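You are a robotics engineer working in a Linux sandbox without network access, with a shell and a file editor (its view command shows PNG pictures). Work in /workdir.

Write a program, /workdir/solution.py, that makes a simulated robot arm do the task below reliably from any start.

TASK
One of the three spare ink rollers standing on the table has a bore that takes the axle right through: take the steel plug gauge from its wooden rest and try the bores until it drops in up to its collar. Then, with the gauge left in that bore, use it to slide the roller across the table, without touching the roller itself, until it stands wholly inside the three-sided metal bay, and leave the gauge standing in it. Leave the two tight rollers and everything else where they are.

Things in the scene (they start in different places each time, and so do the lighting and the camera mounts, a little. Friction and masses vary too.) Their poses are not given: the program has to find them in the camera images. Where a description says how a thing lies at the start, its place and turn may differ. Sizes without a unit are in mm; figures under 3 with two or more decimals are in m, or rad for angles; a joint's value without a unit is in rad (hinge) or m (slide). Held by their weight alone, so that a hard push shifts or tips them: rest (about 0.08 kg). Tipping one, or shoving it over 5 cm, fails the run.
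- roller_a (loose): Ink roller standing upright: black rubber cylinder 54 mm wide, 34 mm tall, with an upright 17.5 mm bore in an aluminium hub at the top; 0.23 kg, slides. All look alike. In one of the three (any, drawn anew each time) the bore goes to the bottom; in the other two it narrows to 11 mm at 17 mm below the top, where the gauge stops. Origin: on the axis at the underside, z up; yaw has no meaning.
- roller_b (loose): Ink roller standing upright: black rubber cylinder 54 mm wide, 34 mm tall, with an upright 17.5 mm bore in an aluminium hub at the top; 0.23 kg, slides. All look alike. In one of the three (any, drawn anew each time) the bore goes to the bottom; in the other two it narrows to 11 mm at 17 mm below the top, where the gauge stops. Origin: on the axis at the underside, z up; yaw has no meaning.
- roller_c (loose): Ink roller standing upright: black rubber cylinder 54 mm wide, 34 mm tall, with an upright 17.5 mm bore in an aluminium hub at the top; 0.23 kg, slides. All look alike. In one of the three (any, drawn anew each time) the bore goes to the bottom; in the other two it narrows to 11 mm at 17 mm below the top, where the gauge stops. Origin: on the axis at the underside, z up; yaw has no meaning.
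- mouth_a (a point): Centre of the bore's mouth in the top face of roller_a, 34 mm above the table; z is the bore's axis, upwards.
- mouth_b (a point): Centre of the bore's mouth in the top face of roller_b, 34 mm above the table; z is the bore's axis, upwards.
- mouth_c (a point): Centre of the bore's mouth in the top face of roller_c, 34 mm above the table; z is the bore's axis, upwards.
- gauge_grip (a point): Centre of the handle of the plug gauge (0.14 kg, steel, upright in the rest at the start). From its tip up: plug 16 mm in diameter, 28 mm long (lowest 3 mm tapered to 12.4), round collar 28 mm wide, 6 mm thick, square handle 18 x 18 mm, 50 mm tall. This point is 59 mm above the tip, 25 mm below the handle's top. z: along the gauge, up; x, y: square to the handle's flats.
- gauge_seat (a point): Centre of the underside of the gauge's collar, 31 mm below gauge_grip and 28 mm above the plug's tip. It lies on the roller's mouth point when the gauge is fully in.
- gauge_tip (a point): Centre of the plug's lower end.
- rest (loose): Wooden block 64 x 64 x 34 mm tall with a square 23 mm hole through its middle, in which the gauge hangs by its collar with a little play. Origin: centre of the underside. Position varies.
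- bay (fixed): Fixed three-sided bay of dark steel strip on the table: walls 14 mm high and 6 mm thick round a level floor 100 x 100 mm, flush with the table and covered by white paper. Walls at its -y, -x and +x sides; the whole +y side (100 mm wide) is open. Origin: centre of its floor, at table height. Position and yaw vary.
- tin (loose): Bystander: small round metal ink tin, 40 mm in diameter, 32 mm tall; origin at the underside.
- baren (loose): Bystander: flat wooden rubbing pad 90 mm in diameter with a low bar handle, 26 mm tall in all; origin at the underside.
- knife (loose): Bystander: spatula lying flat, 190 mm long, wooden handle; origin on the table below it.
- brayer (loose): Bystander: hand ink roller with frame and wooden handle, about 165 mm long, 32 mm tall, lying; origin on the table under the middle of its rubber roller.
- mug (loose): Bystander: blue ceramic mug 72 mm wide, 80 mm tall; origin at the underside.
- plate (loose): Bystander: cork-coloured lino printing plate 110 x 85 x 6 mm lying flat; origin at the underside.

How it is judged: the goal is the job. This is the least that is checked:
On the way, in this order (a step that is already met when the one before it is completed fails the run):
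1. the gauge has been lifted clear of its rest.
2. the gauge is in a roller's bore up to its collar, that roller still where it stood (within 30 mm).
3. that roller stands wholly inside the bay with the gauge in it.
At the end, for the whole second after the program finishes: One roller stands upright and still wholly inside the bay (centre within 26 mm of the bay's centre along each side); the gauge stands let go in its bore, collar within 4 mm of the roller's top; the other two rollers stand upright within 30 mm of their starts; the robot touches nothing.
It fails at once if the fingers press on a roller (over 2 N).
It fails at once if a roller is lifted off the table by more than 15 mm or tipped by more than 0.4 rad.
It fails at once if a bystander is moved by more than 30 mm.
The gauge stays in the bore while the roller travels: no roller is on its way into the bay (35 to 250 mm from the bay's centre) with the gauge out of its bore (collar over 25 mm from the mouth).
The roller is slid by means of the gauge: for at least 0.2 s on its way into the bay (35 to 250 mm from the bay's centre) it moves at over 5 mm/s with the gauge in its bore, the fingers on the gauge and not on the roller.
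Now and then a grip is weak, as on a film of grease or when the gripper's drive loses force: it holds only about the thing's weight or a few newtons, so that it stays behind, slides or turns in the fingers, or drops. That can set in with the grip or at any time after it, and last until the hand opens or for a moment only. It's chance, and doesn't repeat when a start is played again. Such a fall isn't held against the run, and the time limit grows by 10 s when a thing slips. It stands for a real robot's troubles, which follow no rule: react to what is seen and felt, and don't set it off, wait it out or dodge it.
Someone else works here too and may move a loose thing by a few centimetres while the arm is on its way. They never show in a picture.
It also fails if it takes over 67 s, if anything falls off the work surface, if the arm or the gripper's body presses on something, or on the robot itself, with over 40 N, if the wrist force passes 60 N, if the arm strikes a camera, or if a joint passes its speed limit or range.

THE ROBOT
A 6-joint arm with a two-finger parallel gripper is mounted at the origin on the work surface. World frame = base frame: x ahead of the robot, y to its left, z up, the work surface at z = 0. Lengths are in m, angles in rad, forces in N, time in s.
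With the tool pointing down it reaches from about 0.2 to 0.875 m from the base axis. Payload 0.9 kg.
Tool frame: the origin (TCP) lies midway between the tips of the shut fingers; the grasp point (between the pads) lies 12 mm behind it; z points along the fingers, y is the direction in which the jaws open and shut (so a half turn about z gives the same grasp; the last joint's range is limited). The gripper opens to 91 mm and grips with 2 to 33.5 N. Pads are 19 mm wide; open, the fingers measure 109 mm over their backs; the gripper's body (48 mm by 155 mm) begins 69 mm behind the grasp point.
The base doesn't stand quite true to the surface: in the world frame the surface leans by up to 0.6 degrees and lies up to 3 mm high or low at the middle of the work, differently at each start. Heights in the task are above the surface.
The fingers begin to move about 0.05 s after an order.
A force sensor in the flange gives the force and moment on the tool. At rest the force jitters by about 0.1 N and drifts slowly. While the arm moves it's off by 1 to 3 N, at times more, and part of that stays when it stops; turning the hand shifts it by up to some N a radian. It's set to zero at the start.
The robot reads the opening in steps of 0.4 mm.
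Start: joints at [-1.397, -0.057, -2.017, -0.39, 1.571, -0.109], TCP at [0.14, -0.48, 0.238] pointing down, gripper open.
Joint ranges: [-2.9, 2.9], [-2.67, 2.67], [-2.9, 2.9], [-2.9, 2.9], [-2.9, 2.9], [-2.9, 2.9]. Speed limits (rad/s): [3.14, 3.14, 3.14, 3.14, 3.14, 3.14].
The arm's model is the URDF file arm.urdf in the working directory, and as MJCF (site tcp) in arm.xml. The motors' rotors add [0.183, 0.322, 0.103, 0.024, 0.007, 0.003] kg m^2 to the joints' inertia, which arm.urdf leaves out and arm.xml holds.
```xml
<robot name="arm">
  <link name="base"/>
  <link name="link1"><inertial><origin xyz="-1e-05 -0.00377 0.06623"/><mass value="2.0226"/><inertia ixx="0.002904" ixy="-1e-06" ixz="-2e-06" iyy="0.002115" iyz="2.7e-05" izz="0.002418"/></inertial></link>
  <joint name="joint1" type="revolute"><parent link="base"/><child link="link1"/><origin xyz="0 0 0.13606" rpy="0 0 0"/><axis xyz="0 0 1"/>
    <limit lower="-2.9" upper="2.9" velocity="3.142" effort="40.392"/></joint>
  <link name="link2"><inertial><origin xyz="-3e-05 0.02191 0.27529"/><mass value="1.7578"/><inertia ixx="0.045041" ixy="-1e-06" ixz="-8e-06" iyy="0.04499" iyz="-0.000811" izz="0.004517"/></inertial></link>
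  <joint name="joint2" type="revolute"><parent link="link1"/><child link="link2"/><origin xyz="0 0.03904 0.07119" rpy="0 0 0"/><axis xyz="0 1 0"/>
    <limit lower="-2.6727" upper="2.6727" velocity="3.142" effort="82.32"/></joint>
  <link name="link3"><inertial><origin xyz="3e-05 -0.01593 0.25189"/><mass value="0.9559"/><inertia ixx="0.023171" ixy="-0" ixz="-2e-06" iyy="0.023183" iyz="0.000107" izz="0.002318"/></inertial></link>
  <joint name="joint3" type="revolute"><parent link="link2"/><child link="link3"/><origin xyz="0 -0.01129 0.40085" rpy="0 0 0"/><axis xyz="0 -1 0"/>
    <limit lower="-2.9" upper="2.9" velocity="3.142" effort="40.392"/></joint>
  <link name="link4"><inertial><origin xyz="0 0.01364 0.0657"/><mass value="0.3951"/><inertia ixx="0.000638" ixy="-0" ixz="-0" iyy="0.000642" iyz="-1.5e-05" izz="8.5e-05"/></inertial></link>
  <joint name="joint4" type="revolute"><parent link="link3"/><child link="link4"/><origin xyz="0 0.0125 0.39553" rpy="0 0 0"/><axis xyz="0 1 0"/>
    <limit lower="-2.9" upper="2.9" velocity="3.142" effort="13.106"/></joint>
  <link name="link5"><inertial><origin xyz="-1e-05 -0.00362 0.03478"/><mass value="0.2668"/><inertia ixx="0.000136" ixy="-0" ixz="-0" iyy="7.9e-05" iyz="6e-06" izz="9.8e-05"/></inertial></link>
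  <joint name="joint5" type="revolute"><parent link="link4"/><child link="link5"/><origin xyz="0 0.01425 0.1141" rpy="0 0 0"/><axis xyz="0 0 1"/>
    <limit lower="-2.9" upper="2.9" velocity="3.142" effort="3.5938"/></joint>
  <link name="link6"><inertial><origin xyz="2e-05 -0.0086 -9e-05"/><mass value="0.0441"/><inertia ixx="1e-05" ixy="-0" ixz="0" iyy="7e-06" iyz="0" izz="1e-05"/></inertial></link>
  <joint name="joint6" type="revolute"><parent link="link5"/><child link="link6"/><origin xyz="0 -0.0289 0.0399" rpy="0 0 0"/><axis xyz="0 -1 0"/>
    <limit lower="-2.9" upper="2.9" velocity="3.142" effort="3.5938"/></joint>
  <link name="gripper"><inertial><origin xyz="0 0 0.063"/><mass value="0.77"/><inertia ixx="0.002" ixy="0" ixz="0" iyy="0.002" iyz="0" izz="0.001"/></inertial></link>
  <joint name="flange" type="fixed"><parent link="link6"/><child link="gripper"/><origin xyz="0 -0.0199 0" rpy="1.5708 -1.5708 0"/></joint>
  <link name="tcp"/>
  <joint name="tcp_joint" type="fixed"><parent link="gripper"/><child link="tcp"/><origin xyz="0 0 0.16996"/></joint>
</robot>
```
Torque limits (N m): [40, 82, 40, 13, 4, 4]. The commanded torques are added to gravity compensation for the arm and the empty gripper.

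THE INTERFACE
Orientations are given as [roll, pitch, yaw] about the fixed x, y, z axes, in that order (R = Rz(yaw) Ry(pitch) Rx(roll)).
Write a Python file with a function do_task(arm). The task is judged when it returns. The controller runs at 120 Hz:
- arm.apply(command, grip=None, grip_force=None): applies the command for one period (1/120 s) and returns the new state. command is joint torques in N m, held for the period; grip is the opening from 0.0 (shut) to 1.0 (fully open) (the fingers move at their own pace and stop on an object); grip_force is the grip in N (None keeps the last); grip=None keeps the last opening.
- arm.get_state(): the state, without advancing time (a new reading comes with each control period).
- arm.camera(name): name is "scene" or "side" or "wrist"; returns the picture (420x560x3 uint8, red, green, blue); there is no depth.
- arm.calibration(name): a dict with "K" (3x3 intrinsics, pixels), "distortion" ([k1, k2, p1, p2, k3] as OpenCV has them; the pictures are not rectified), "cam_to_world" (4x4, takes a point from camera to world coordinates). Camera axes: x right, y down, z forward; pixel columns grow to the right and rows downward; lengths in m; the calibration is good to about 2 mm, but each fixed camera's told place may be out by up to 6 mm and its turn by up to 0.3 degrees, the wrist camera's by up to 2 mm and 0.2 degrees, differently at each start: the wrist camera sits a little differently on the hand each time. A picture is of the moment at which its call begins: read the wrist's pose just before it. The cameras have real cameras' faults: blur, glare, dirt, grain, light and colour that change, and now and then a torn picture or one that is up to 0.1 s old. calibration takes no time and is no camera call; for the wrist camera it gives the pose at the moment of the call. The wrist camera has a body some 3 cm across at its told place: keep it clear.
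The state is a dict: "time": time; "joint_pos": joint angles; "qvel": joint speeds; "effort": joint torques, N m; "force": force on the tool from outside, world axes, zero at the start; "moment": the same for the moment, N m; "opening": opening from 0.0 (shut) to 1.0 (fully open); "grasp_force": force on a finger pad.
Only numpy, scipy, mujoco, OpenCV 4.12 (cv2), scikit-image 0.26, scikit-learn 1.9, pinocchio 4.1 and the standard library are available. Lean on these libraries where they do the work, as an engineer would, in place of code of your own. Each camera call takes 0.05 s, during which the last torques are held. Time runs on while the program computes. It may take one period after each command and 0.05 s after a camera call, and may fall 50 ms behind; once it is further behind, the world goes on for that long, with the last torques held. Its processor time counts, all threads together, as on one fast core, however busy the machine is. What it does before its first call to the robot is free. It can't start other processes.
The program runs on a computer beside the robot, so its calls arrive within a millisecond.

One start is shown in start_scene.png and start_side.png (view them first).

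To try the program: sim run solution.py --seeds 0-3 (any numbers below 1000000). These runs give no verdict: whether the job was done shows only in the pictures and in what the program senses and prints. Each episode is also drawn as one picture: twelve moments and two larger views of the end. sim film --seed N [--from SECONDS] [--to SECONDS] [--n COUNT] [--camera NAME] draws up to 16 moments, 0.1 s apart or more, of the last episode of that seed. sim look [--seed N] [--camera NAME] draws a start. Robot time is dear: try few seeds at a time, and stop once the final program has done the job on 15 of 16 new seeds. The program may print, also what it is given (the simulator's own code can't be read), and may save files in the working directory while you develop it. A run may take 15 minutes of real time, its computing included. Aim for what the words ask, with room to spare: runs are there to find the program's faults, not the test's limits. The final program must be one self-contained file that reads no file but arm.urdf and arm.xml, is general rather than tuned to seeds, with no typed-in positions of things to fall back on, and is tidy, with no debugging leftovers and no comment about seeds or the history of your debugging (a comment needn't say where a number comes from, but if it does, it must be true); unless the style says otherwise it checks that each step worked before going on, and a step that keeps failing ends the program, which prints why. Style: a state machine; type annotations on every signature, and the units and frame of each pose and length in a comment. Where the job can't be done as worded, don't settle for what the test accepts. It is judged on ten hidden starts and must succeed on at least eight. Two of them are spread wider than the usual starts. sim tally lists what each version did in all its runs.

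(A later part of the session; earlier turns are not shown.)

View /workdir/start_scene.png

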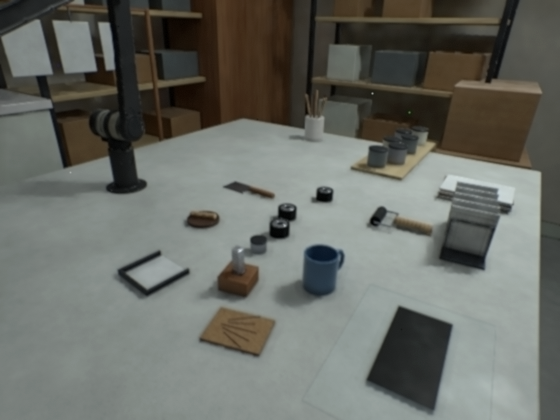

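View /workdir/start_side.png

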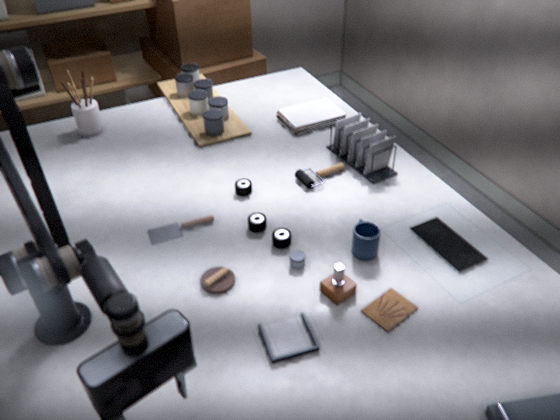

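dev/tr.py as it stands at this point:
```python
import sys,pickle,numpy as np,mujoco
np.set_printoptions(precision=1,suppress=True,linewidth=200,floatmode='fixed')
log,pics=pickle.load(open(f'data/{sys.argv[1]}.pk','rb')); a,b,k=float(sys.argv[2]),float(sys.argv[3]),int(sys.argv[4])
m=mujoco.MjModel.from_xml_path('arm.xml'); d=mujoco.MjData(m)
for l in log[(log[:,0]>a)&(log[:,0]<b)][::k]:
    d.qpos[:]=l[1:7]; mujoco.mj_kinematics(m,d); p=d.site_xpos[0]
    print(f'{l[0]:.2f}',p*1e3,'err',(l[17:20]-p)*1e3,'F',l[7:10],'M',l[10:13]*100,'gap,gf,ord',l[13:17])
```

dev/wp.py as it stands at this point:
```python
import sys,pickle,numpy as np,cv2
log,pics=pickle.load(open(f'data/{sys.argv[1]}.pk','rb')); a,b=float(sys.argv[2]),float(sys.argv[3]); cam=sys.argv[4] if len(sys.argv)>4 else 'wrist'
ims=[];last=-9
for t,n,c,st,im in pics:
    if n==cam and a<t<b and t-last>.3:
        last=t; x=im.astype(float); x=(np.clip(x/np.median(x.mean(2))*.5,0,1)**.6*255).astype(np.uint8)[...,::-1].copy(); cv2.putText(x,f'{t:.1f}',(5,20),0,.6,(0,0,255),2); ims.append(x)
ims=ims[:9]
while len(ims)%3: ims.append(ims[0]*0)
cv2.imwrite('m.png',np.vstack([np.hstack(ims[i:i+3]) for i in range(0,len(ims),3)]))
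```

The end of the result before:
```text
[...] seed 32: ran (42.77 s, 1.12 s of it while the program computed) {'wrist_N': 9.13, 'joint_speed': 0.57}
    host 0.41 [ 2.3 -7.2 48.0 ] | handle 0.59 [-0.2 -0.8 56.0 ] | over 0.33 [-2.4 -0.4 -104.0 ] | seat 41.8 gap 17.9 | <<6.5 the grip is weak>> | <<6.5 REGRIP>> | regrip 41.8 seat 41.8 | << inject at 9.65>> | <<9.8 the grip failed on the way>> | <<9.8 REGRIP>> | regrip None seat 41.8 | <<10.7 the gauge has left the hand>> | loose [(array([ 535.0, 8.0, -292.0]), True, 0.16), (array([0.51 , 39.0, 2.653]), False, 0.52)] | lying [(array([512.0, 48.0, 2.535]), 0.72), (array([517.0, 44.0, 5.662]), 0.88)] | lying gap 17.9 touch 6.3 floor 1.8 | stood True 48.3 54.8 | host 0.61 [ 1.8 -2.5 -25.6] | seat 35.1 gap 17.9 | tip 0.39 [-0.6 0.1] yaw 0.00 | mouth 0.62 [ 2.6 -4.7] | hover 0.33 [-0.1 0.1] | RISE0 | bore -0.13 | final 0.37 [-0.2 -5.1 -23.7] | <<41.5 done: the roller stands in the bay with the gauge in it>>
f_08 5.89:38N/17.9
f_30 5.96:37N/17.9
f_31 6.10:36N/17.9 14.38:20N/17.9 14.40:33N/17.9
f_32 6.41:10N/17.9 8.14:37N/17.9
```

```bash
cd /workdir; python dev/tr.py f_08 31.6 36.4 6; echo; python dev/tr.py f_31 14.2 14.5 2; python dev/wp.py f_08 30 42
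```

View /workdir/m.png

```text
31.61 [584.8 165.4  62.4] err [0.1 0.0 0.3] F [ 5.2  0.7 -1.0] M [ 1.5  0.3 -5.5] gap,gf,ord [17.9 39.6  0.0 33.0]
31.66 [584.8 165.4  60.3] err [0.1 0.0 0.3] F [ 4.7  0.5 -1.7] M [ 1.2  0.1 -4.3] gap,gf,ord [17.9 39.6  0.0 33.0]
31.71 [584.8 165.4  58.3] err [0.1 0.0 0.3] F [ 4.6  0.8 -1.0] M [ 1.8  1.1 -5.4] gap,gf,ord [17.9 39.6  0.0 33.0]
31.76 [584.8 165.4  56.3] err [0.1 0.0 0.3] F [ 4.8  0.6 -0.9] M [ 0.8 -0.5 -6.2] gap,gf,ord [17.9 39.6  0.0 33.0]
31.81 [584.8 165.4  54.3] err [0.1 0.0 0.3] F [ 4.9  1.0 -1.9] M [ 2.1 -0.7 -4.1] gap,gf,ord [17.9 39.6  0.0 33.0]
31.86 [584.8 165.4  52.3] err [0.0 0.0 0.3] F [ 4.7  0.3 -1.3] M [ 1.0  0.9 -3.8] gap,gf,ord [17.9 39.6  0.0 33.0]
31.91 [584.8 165.4  50.3] err [0.0 0.0 0.3] F [ 4.4 -0.0 -1.5] M [ 0.5  2.7 -5.0] gap,gf,ord [17.9 39.6  0.0 33.0]
31.96 [585.0 165.5  50.0] err [-0.2 -0.1 -1.0] F [ 1.5 -0.0  4.4] M [-11.1  59.6  -4.5] gap,gf,ord [17.9 39.8  0.0 33.0]
32.01 [585.0 165.5  50.0] err [-0.1 -0.1 -1.7] F [2.6 0.3 4.2] M [-9.5 48.3 -5.1] gap,gf,ord [17.9 39.8  0.0 33.0]
32.06 [584.9 165.6  50.0] err [-0.1 -0.1 -2.4] F [ 2.8 -0.0  5.6] M [-6.5 41.4 -4.8] gap,gf,ord [17.9 39.8  0.0 33.0]
32.11 [584.9 165.5  49.9] err [-0.1 -0.1 -3.1] F [ 2.3 -0.2  7.0] M [-6.3 42.4 -5.9] gap,gf,ord [17.9 39.9  0.0 33.0]
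32.16 [585.0 165.6  50.0] err [-0.1 -0.2 -3.6] F [3.4 0.0 5.7] M [-2.0 17.5 -5.1] gap,gf,ord [17.9  3.6  0.0  2.0]
32.21 [585.0 165.6  50.0] err [-0.1 -0.2 -3.5] F [4.0 0.2 5.9] M [-3.0 12.0 -5.5] gap,gf,ord [17.9  3.6  0.0  2.0]
32.26 [585.0 165.6  49.9] err [-0.2 -0.2 -3.6] F [3.7 0.2 8.7] M [-2.1 15.7 -6.7] gap,gf,ord [17.9  4.6  0.0  2.0]
32.31 [584.6 165.4  50.2] err [ 0.2 -0.0 -3.3] F [ 6.2 -0.3  0.2] M [  6.5 -26.7  -4.3] gap,gf,ord [17.9 38.6  0.0 33.0]
32.36 [583.7 165.4  50.5] err [ 1.2  0.1 -0.9] F [ 4.7  0.7 -1.2] M [ 2.9 -5.8 -5.6] gap,gf,ord [17.9 38.6  0.0 33.0]
32.41 [583.7 165.4  50.4] err [ 1.1  0.1 -0.1] F [ 4.8  0.1 -1.6] M [ 1.5 -1.4 -4.5] gap,gf,ord [17.9 38.6  0.0 33.0]
32.46 [584.0 165.3  50.6] err [ 0.9  0.1 -0.2] F [ 4.4  0.2 -1.8] M [ 1.1 -1.3 -4.6] gap,gf,ord [17.9 38.6  0.0 33.0]
32.51 [584.0 165.3  50.6] err [ 0.9  0.2 -0.2] F [ 4.0  0.4 -2.0] M [ 1.1 -1.6 -5.3] gap,gf,ord [17.9 38.6  0.0 33.0]
32.56 [584.0 165.2  50.6] err [ 0.9  0.2 -0.0] F [ 3.9  0.2 -2.1] M [ 0.5  1.1 -3.8] gap,gf,ord [17.9 38.6  0.0 33.0]
32.61 [584.4 165.3  51.3] err [0.5 0.1 0.4] F [ 4.1  0.8 -3.0] M [-0.1  2.2 -4.6] gap,gf,ord [17.9 38.6  0.0 33.0]
32.66 [585.3 165.7  54.0] err [-0.5 -0.3  0.4] F [ 3.9  1.1 -2.0] M [-0.2  9.2 -4.4] gap,gf,ord [17.9 38.6  0.0 33.0]
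32.71 [585.4 166.0  57.8] err [-0.5 -0.5  0.9] F [ 4.6 -0.4 -1.4] M [ 0.2  9.0 -4.2] gap,gf,ord [17.9 38.6  0.0 33.0]
32.76 [585.5 166.0  63.5] err [-0.6 -0.6  1.0] F [ 5.1 -2.1 -1.6] M [-0.1  9.3 -5.0] gap,gf,ord [17.9 38.6  0.0 33.0]
32.81 [585.9 166.0  70.8] err [-1.0 -0.6  0.6] F [ 4.5 -1.5 -2.3] M [ 0.3 -1.5 -4.9] gap,gf,ord [17.9 38.6  0.0 33.0]
32.86 [585.8 165.9  78.4] err [-1.0 -0.5  0.4] F [ 4.6  0.6 -3.1] M [ 0.9 -1.3 -4.5] gap,gf,ord [17.9 38.6  0.0 33.0]
32.91 [585.6 165.8  85.9] err [-0.8 -0.4  0.3] F [ 4.7 -0.1 -1.3] M [ 0.9  1.2 -4.1] gap,gf,ord [17.9 38.6  0.0 33.0]
32.96 [585.6 165.8  92.7] err [-0.7 -0.3  0.1] F [ 4.5 -0.5 -1.8] M [ 1.3  0.2 -5.2] gap,gf,ord [17.9 38.6  0.0 33.0]
33.01 [585.4 165.7  98.1] err [-0.5 -0.2  0.2] F [ 4.2  0.2 -1.0] M [ 0.1 -1.4 -5.3] gap,gf,ord [17.9 38.6  0.0 33.0]
33.06 [585.3 165.6 101.9] err [-0.4 -0.2  0.3] F [ 4.7  0.2 -1.2] M [ 1.6  0.3 -5.6] gap,gf,ord [17.9 38.6  0.0 33.0]
33.11 [585.2 165.6 104.0] err [-0.4 -0.2  0.4] F [ 4.6  0.4 -1.2] M [ 1.8 -0.8 -5.3] gap,gf,ord [17.9 38.6  0.0 33.0]
33.16 [585.1 165.8 104.7] err [-0.2 -0.3  0.6] F [ 4.4  0.5 -1.7] M [ 0.3  4.7 -4.6] gap,gf,ord [17.9 38.6  0.0 33.0]
33.21 [585.0 166.1 104.6] err [-0.2 -0.7  0.8] F [ 4.4  0.4 -2.1] M [ 1.4  1.3 -5.2] gap,gf,ord [17.9 38.6  0.0 33.0]
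33.26 [585.0 166.4 104.6] err [-0.1 -0.9  0.7] F [ 4.6  0.2 -2.2] M [ 1.3 -1.1 -4.7] gap,gf,ord [17.9 38.6  0.0 33.0]
33.31 [585.0 166.3 104.6] err [-0.2 -0.8  0.7] F [ 4.5  0.2 -1.5] M [ 0.9 -0.2 -5.1] gap,gf,ord [17.9 38.6  0.0 33.0]
33.36 [584.9 166.1 104.5] err [-0.4 -0.2  0.7] F [ 4.4  0.5 -1.8] M [ 1.9 -2.5 -4.5] gap,gf,ord [17.9 38.6  0.0 33.0]
33.41 [584.0 165.5 104.2] err [-0.7  1.8  0.7] F [ 5.1 -0.7 -1.9] M [-22.6  -7.7  -5.4] gap,gf,ord [17.9 38.6  0.0 33.0]
33.46 [581.2 168.1 103.6] err [-0.5  2.3  0.7] F [ 5.3 -1.0 -1.5] M [-9.1 -5.3 -5.9] gap,gf,ord [17.9 38.6  0.0 33.0]
33.51 [576.8 173.5 102.6] err [-0.0  1.5  0.6] F [ 5.3 -1.1 -1.4] M [-4.8 -4.3 -4.4] gap,gf,ord [17.9 38.6  0.0 33.0]
33.56 [571.0 180.9 101.2] err [0.5 0.5 0.6] F [5.0 0.4 0.5] M [-4.0 -4.5 -3.8] gap,gf,ord [17.9 38.6  0.0 33.0]
33.61 [563.8 189.6  99.5] err [ 0.8 -0.3  0.6] F [ 5.3  0.2 -1.1] M [-2.3 -3.4 -4.8] gap,gf,ord [17.9 38.6  0.0 33.0]
33.66 [555.6 199.6  97.5] err [ 1.2 -0.9  0.6] F [ 5.8  1.0 -1.2] M [-2.0 -3.6 -5.3] gap,gf,ord [17.9 38.6  0.0 33.0]
33.71 [546.6 210.5  95.2] err [ 1.4 -1.4  0.5] F [ 3.1 -1.0 -1.3] M [-2.9 -2.1 -5.6] gap,gf,ord [17.9 38.6  0.0 33.0]
33.76 [537.0 221.9  92.8] err [ 1.6 -1.8  0.5] F [ 3.2 -0.0 -1.2] M [ 2.3 -1.2 -5.3] gap,gf,ord [17.9 38.6  0.0 33.0]
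33.81 [527.3 233.6  90.3] err [ 1.8 -2.2  0.5] F [ 4.9  1.0 -2.8] M [ 0.4  0.4 -4.9] gap,gf,ord [17.9 38.6  0.0 33.0]
33.86 [517.7 245.3  87.9] err [ 2.1 -2.8  0.4] F [ 5.2 -0.8 -1.3] M [ 0.7  1.4 -6.0] gap,gf,ord [17.9 38.6  0.0 33.0]
33.91 [508.1 257.4  85.7] err [ 2.9 -4.6  0.4] F [ 3.9  0.5 -2.2] M [ 3.7  3.3 -4.8] gap,gf,ord [17.9 38.6  0.0 33.0]
33.96 [500.0 267.3  83.7] err [ 3.0 -5.1  0.3] F [ 3.3  0.7 -1.9] M [ 5.9  4.8 -5.3] gap,gf,ord [17.9 38.6  0.0 33.0]
34.01 [493.7 274.6  82.0] err [ 2.7 -4.5  0.3] F [ 3.5 -1.2 -0.6] M [ 6.0  5.3 -4.3] gap,gf,ord [17.9 38.6  0.0 33.0]
34.06 [488.8 280.2  80.5] err [ 2.3 -3.9  0.4] F [ 2.9 -0.7 -1.4] M [ 4.4  5.5 -8.1] gap,gf,ord [17.9 38.6  0.0 33.0]
34.11 [485.3 284.3  79.6] err [ 1.9 -3.4  0.3] F [ 3.6 -1.5 -1.4] M [ 5.7  4.1 -4.2] gap,gf,ord [17.9 38.6  0.0 33.0]
34.16 [483.2 286.6  79.0] err [ 1.5 -2.8  0.2] F [ 2.8 -0.6 -0.9] M [ 5.3  4.1 -3.5] gap,gf,ord [17.9 38.6  0.0 33.0]
34.21 [482.4 287.5  78.8] err [ 1.2 -2.2  0.2] F [ 2.7 -0.1 -1.8] M [ 4.0  4.5 -4.8] gap,gf,ord [17.9 38.6  0.0 33.0]
34.26 [482.4 287.4  78.8] err [ 0.8 -1.8  0.0] F [ 3.9 -0.1 -1.4] M [ 1.6  0.2 -4.5] gap,gf,ord [17.9 38.6  0.0 33.0]
34.31 [482.7 286.9  78.8] err [ 0.5 -1.3  0.0] F [ 3.6 -0.1 -1.3] M [ 1.0  0.2 -4.5] gap,gf,ord [17.9 38.6  0.0 33.0]
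34.36 [482.9 286.4  78.8] err [ 0.3 -0.7  0.1] F [ 3.0 -0.1 -2.2] M [ 1.7  1.5 -4.9] gap,gf,ord [17.9 38.6  0.0 33.0]
34.46 [483.2 285.8  78.8] err [ 0.0 -0.1  0.0] F [ 3.4 -0.4 -1.3] M [ 1.3 -0.0 -5.7] gap,gf,ord [17.9 38.6  0.0 33.0]
34.61 [483.1 286.2  78.6] err [ 0.1 -0.5  0.1] F [3.2 0.0 0.6] M [ 1.2  0.2 -5.3] gap,gf,ord [17.9 38.6  0.0 33.0]
34.66 [482.5 286.2  74.4] err [ 0.7 -0.5  0.6] F [ 3.8 -0.0  0.5] M [ 1.9  1.0 -5.5] gap,gf,ord [17.9 38.6  0.0 33.0]
34.71 [482.1 286.3  67.7] err [ 1.1 -0.6  0.8] F [ 2.3  0.4 -1.3] M [-0.1  2.8 -5.7] gap,gf,ord [17.9 38.6  0.0 33.0]
34.76 [482.4 286.6  61.7] err [ 0.8 -1.0  0.4] F [ 3.2  0.7 -0.2] M [ 4.1 -2.2 -4.8] gap,gf,ord [17.9 38.6  0.0 33.0]
34.81 [482.2 286.3  55.0] err [ 1.0 -0.7  0.5] F [ 2.6  0.9 -1.6] M [ 0.5  2.3 -5.3] gap,gf,ord [17.9 38.6  0.0 33.0]
34.86 [482.4 286.3  48.6] err [ 0.8 -0.6  0.4] F [ 3.0  1.0 -1.3] M [ 1.7  0.7 -4.4] gap,gf,ord [17.9 38.6  0.0 33.0]
34.91 [482.5 286.1  42.2] err [ 0.7 -0.4  0.4] F [ 2.9 -0.5 -2.4] M [ 2.0  0.2 -4.4] gap,gf,ord [17.9 38.6  0.0 33.0]
34.96 [482.5 285.9  35.6] err [ 0.7 -0.3  0.5] F [ 3.9 -0.6 -1.9] M [ 1.2  1.0 -5.6] gap,gf,ord [17.9 38.6  0.0 33.0]
35.01 [485.0 286.9  33.5] err [-1.7 -1.2 -2.1] F [ 0.7 -1.1 14.7] M [-16.1  38.0  -3.7] gap,gf,ord [17.9 38.9  0.0 33.0]
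35.06 [484.6 286.9  33.6] err [-1.4 -1.3 -2.7] F [4.7 0.8 7.5] M [ 23.4 -27.9  -4.5] gap,gf,ord [17.9  5.0  0.0  2.0]
35.11 [484.4 286.8  33.6] err [-1.2 -1.1 -2.7] F [4.9 0.8 6.9] M [ 19.7 -29.8  -4.7] gap,gf,ord [17.9  4.9  0.0  2.0]
35.16 [483.4 286.2  33.6] err [-0.2 -0.6 -2.4] F [4.0 0.8 0.3] M [  8.7 -16.3  -5.7] gap,gf,ord [17.9 38.2  0.0 33.0]
35.21 [481.4 284.8  34.0] err [ 1.8  0.8 -0.4] F [ 1.9 -0.4 -2.3] M [-5.7 13.8 -5.6] gap,gf,ord [17.9 38.1  0.0 33.0]
35.26 [482.2 284.4  34.5] err [ 1.0  1.2 -0.4] F [ 3.1 -0.1 -1.7] M [-0.6  1.8 -6.0] gap,gf,ord [17.9 38.1  0.0 33.0]
35.31 [482.5 284.5  34.7] err [ 0.7  1.1 -0.6] F [ 3.5  0.0 -1.3] M [ 2.7 -2.1 -5.1] gap,gf,ord [17.9 38.1  0.0 33.0]
35.36 [482.4 284.7  34.7] err [ 0.8  0.9 -0.6] F [ 3.3  0.1 -1.6] M [ 1.9  0.1 -5.1] gap,gf,ord [17.9 38.1  0.0 33.0]
35.41 [482.6 285.2  35.6] err [ 0.6  0.5 -0.5] F [ 4.0 -0.1 -0.7] M [ 2.4 -0.3 -4.2] gap,gf,ord [17.9 38.1  0.0 33.0]
35.46 [482.4 285.4  35.6] err [ 0.8  0.3 -0.0] F [ 2.5 -0.5 -2.5] M [ 0.3  3.9 -4.1] gap,gf,ord [17.9 38.1 26.0 33.0]
35.51 [482.6 285.8  36.0] err [ 0.6 -0.1 -0.4] F [3.9 0.1 0.1] M [ 2.2 -0.9 -3.7] gap,gf,ord [18.2  0.0 26.0 33.0]
35.56 [482.5 286.1  36.0] err [ 0.7 -0.4 -0.4] F [ 3.8 -0.4 -0.5] M [ 1.2 -1.1 -4.0] gap,gf,ord [22.3  0.0 26.0 33.0]
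35.61 [482.5 286.1  36.0] err [ 0.7 -0.4 -0.4] F [ 3.4 -0.1 -0.5] M [ 1.0  1.5 -4.4] gap,gf,ord [24.9  0.0 26.0 33.0]
35.66 [482.5 286.0  36.0] err [ 0.7 -0.3 -0.4] F [ 3.6 -0.4 -0.3] M [ 1.2 -1.4 -4.2] gap,gf,ord [25.7  0.0 26.0 33.0]
35.71 [482.6 286.0  36.0] err [ 0.6 -0.3 -0.4] F [ 3.4 -0.2 -0.6] M [ 0.2  0.3 -4.4] gap,gf,ord [25.7  0.0 26.0 33.0]
35.76 [482.6 285.9  36.0] err [ 0.6 -0.3 -0.4] F [ 3.6 -0.3 -0.3] M [ 1.1 -1.2 -5.0] gap,gf,ord [26.1  0.0 26.0 33.0]
35.81 [482.6 285.9  36.0] err [ 0.6 -0.3 -0.4] F [ 3.5 -0.1 -0.2] M [ 0.5 -0.6 -5.0] gap,gf,ord [26.1  0.0  0.0 33.0]
35.86 [482.6 285.9  36.0] err [ 0.6 -0.2 -0.4] F [ 3.5 -0.1 -0.3] M [ 1.8  0.4 -4.7] gap,gf,ord [25.3  0.0  0.0 33.0]
35.91 [482.6 285.9  36.0] err [ 0.6 -0.2 -0.4] F [ 3.7 -0.2 -0.5] M [ 0.5 -0.9 -3.9] gap,gf,ord [20.8  0.0  0.0 33.0]
35.96 [482.7 285.6  36.0] err [ 0.5  0.0 -0.4] F [ 3.5 -0.4 -1.0] M [ 0.7  1.1 -4.6] gap,gf,ord [17.9 33.0  0.0 33.0]
36.01 [482.8 285.6  36.0] err [ 0.4  0.1 -0.4] F [ 4.1  0.4 -1.7] M [ 3.7 -7.8 -4.7] gap,gf,ord [17.9  2.0  0.0  2.0]
36.06 [482.8 285.6  36.0] err [ 0.4  0.1 -0.4] F [ 3.6 -0.3 -0.9] M [ 0.6 -0.3 -5.5] gap,gf,ord [17.9  2.0  0.0  2.0]
36.11 [482.8 285.6  36.0] err [ 0.4  0.1 -0.4] F [ 2.7 -0.3 -0.3] M [-3.9 10.4 -5.2] gap,gf,ord [17.9  2.0  0.0  2.0]
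36.16 [483.8 285.8  35.8] err [-0.6 -0.1 -1.1] F [ 2.8 -1.0  3.7] M [-5.3 10.8 -5.7] gap,gf,ord [17.9  2.0  0.0  2.0]
36.21 [484.0 285.6  35.3] err [-0.8  0.1 -1.7] F [ 3.4 -0.0  3.8] M [ 1.8 -1.1 -5.1] gap,gf,ord [17.9  2.0  0.0  2.0]
36.26 [483.7 285.7  34.6] err [-0.5 -0.1 -1.7] F [ 3.2 -0.2  4.1] M [ 0.6  2.9 -4.3] gap,gf,ord [17.9  2.0  0.0  2.0]
36.31 [483.5 285.8  33.9] err [-0.3 -0.1 -1.7] F [ 3.4 -0.3  3.7] M [ 0.9 -0.8 -4.5] gap,gf,ord [17.9  2.0  0.0  2.0]
36.36 [483.7 285.8  33.6] err [-0.5 -0.1 -2.2] F [ 2.5 -0.5  7.5] M [-12.0  27.0  -4.6] gap,gf,ord [17.9  4.4  0.0  2.0]

14.21 [513.7  -7.4   6.2] err [ 0.9 -0.0  0.8] F [-3.2 -0.6 -2.0] M [-13.9  41.5   2.1] gap,gf,ord [17.9 32.4  0.0 33.0]
14.22 [513.7  -7.4   6.2] err [ 0.9 -0.0  0.8] F [-3.3 -0.4 -1.8] M [-14.1  42.9  -0.4] gap,gf,ord [17.9 32.4  0.0 33.0]
14.24 [513.7  -7.4   6.2] err [ 1.0 -0.0  0.8] F [-3.0 -0.5 -1.5] M [-15.6  41.6  -0.7] gap,gf,ord [17.9 32.4  0.0 33.0]
14.26 [513.7  -7.4   6.2] err [ 0.9 -0.0  0.7] F [-3.2 -0.8 -2.3] M [-16.4  51.2   1.8] gap,gf,ord [17.9 32.4  0.0 33.0]
14.28 [513.8  -7.4   6.3] err [ 0.9 -0.0  0.7] F [-2.7 -0.2 -2.3] M [-18.2  51.7   1.4] gap,gf,ord [17.9 32.4  0.0 33.0]
14.29 [513.8  -7.4   6.3] err [ 0.9 -0.0  0.7] F [-3.1 -0.1 -3.0] M [-17.8  55.9   1.9] gap,gf,ord [17.9 32.4  0.0 33.0]
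14.31 [513.8  -7.4   6.5] err [0.8 0.0 0.7] F [-3.2  0.2 -3.0] M [-17.5  58.4   2.7] gap,gf,ord [17.9 32.4  0.0 33.0]
14.32 [513.9  -7.4   6.9] err [0.7 0.1 0.7] F [-3.0 -0.8 -3.3] M [-20.3  59.3   0.8] gap,gf,ord [17.9 32.4  0.0 33.0]
14.34 [514.1  -7.5   7.6] err [0.6 0.1 0.5] F [-2.9  0.1 -3.2] M [-20.0  59.5   2.3] gap,gf,ord [17.9 32.4  0.0 33.0]
14.36 [514.3  -7.6   8.5] err [0.4 0.2 0.2] F [-4.3 -2.4 -2.2] M [-18.2  63.7   2.9] gap,gf,ord [17.9 32.9  0.0 33.0]
14.38 [514.4  -7.6   9.7] err [ 0.3  0.3 -0.1] F [-3.7 -0.2 -2.1] M [-19.3  50.6  -0.7] gap,gf,ord [17.9 20.1  0.0 33.0]
14.39 [514.4  -7.6  10.9] err [ 0.2  0.3 -0.3] F [-3.1 -0.1 -2.2] M [-15.3  46.7   1.0] gap,gf,ord [17.9 15.7  0.0 33.0]
14.41 [514.3  -7.7  11.7] err [ 0.3  0.4 -0.1] F [-3.2 -0.3 -2.2] M [-18.1  48.2   0.3] gap,gf,ord [17.9 33.0  0.0 33.0]
14.43 [514.2  -7.7  12.3] err [0.4 0.3 0.2] F [-3.3 -0.6 -2.5] M [-19.7  51.5   0.9] gap,gf,ord [17.9 33.0  0.0 33.0]
14.44 [514.1  -7.6  12.7] err [0.5 0.2 0.4] F [-3.5 -0.1 -2.3] M [-17.7  51.4   0.4] gap,gf,ord [17.9 33.0  0.0 33.0]
14.46 [514.1  -7.5  13.0] err [0.6 0.1 0.5] F [-4.1  0.3 -2.3] M [-11.8  53.6   6.2] gap,gf,ord [17.9 33.0  0.0 33.0]
14.47 [514.2  -7.5  13.0] err [0.5 0.2 0.6] F [-3.1 -0.1 -1.9] M [-13.9  45.0   2.5] gap,gf,ord [17.9 33.0  0.0 33.0]
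14.49 [514.1  -7.7  12.9] err [0.5 0.3 0.7] F [-3.4 -0.9 -4.3] M [-25.6  63.5  -2.9] gap,gf,ord [17.9 33.0  0.0 33.0]
```

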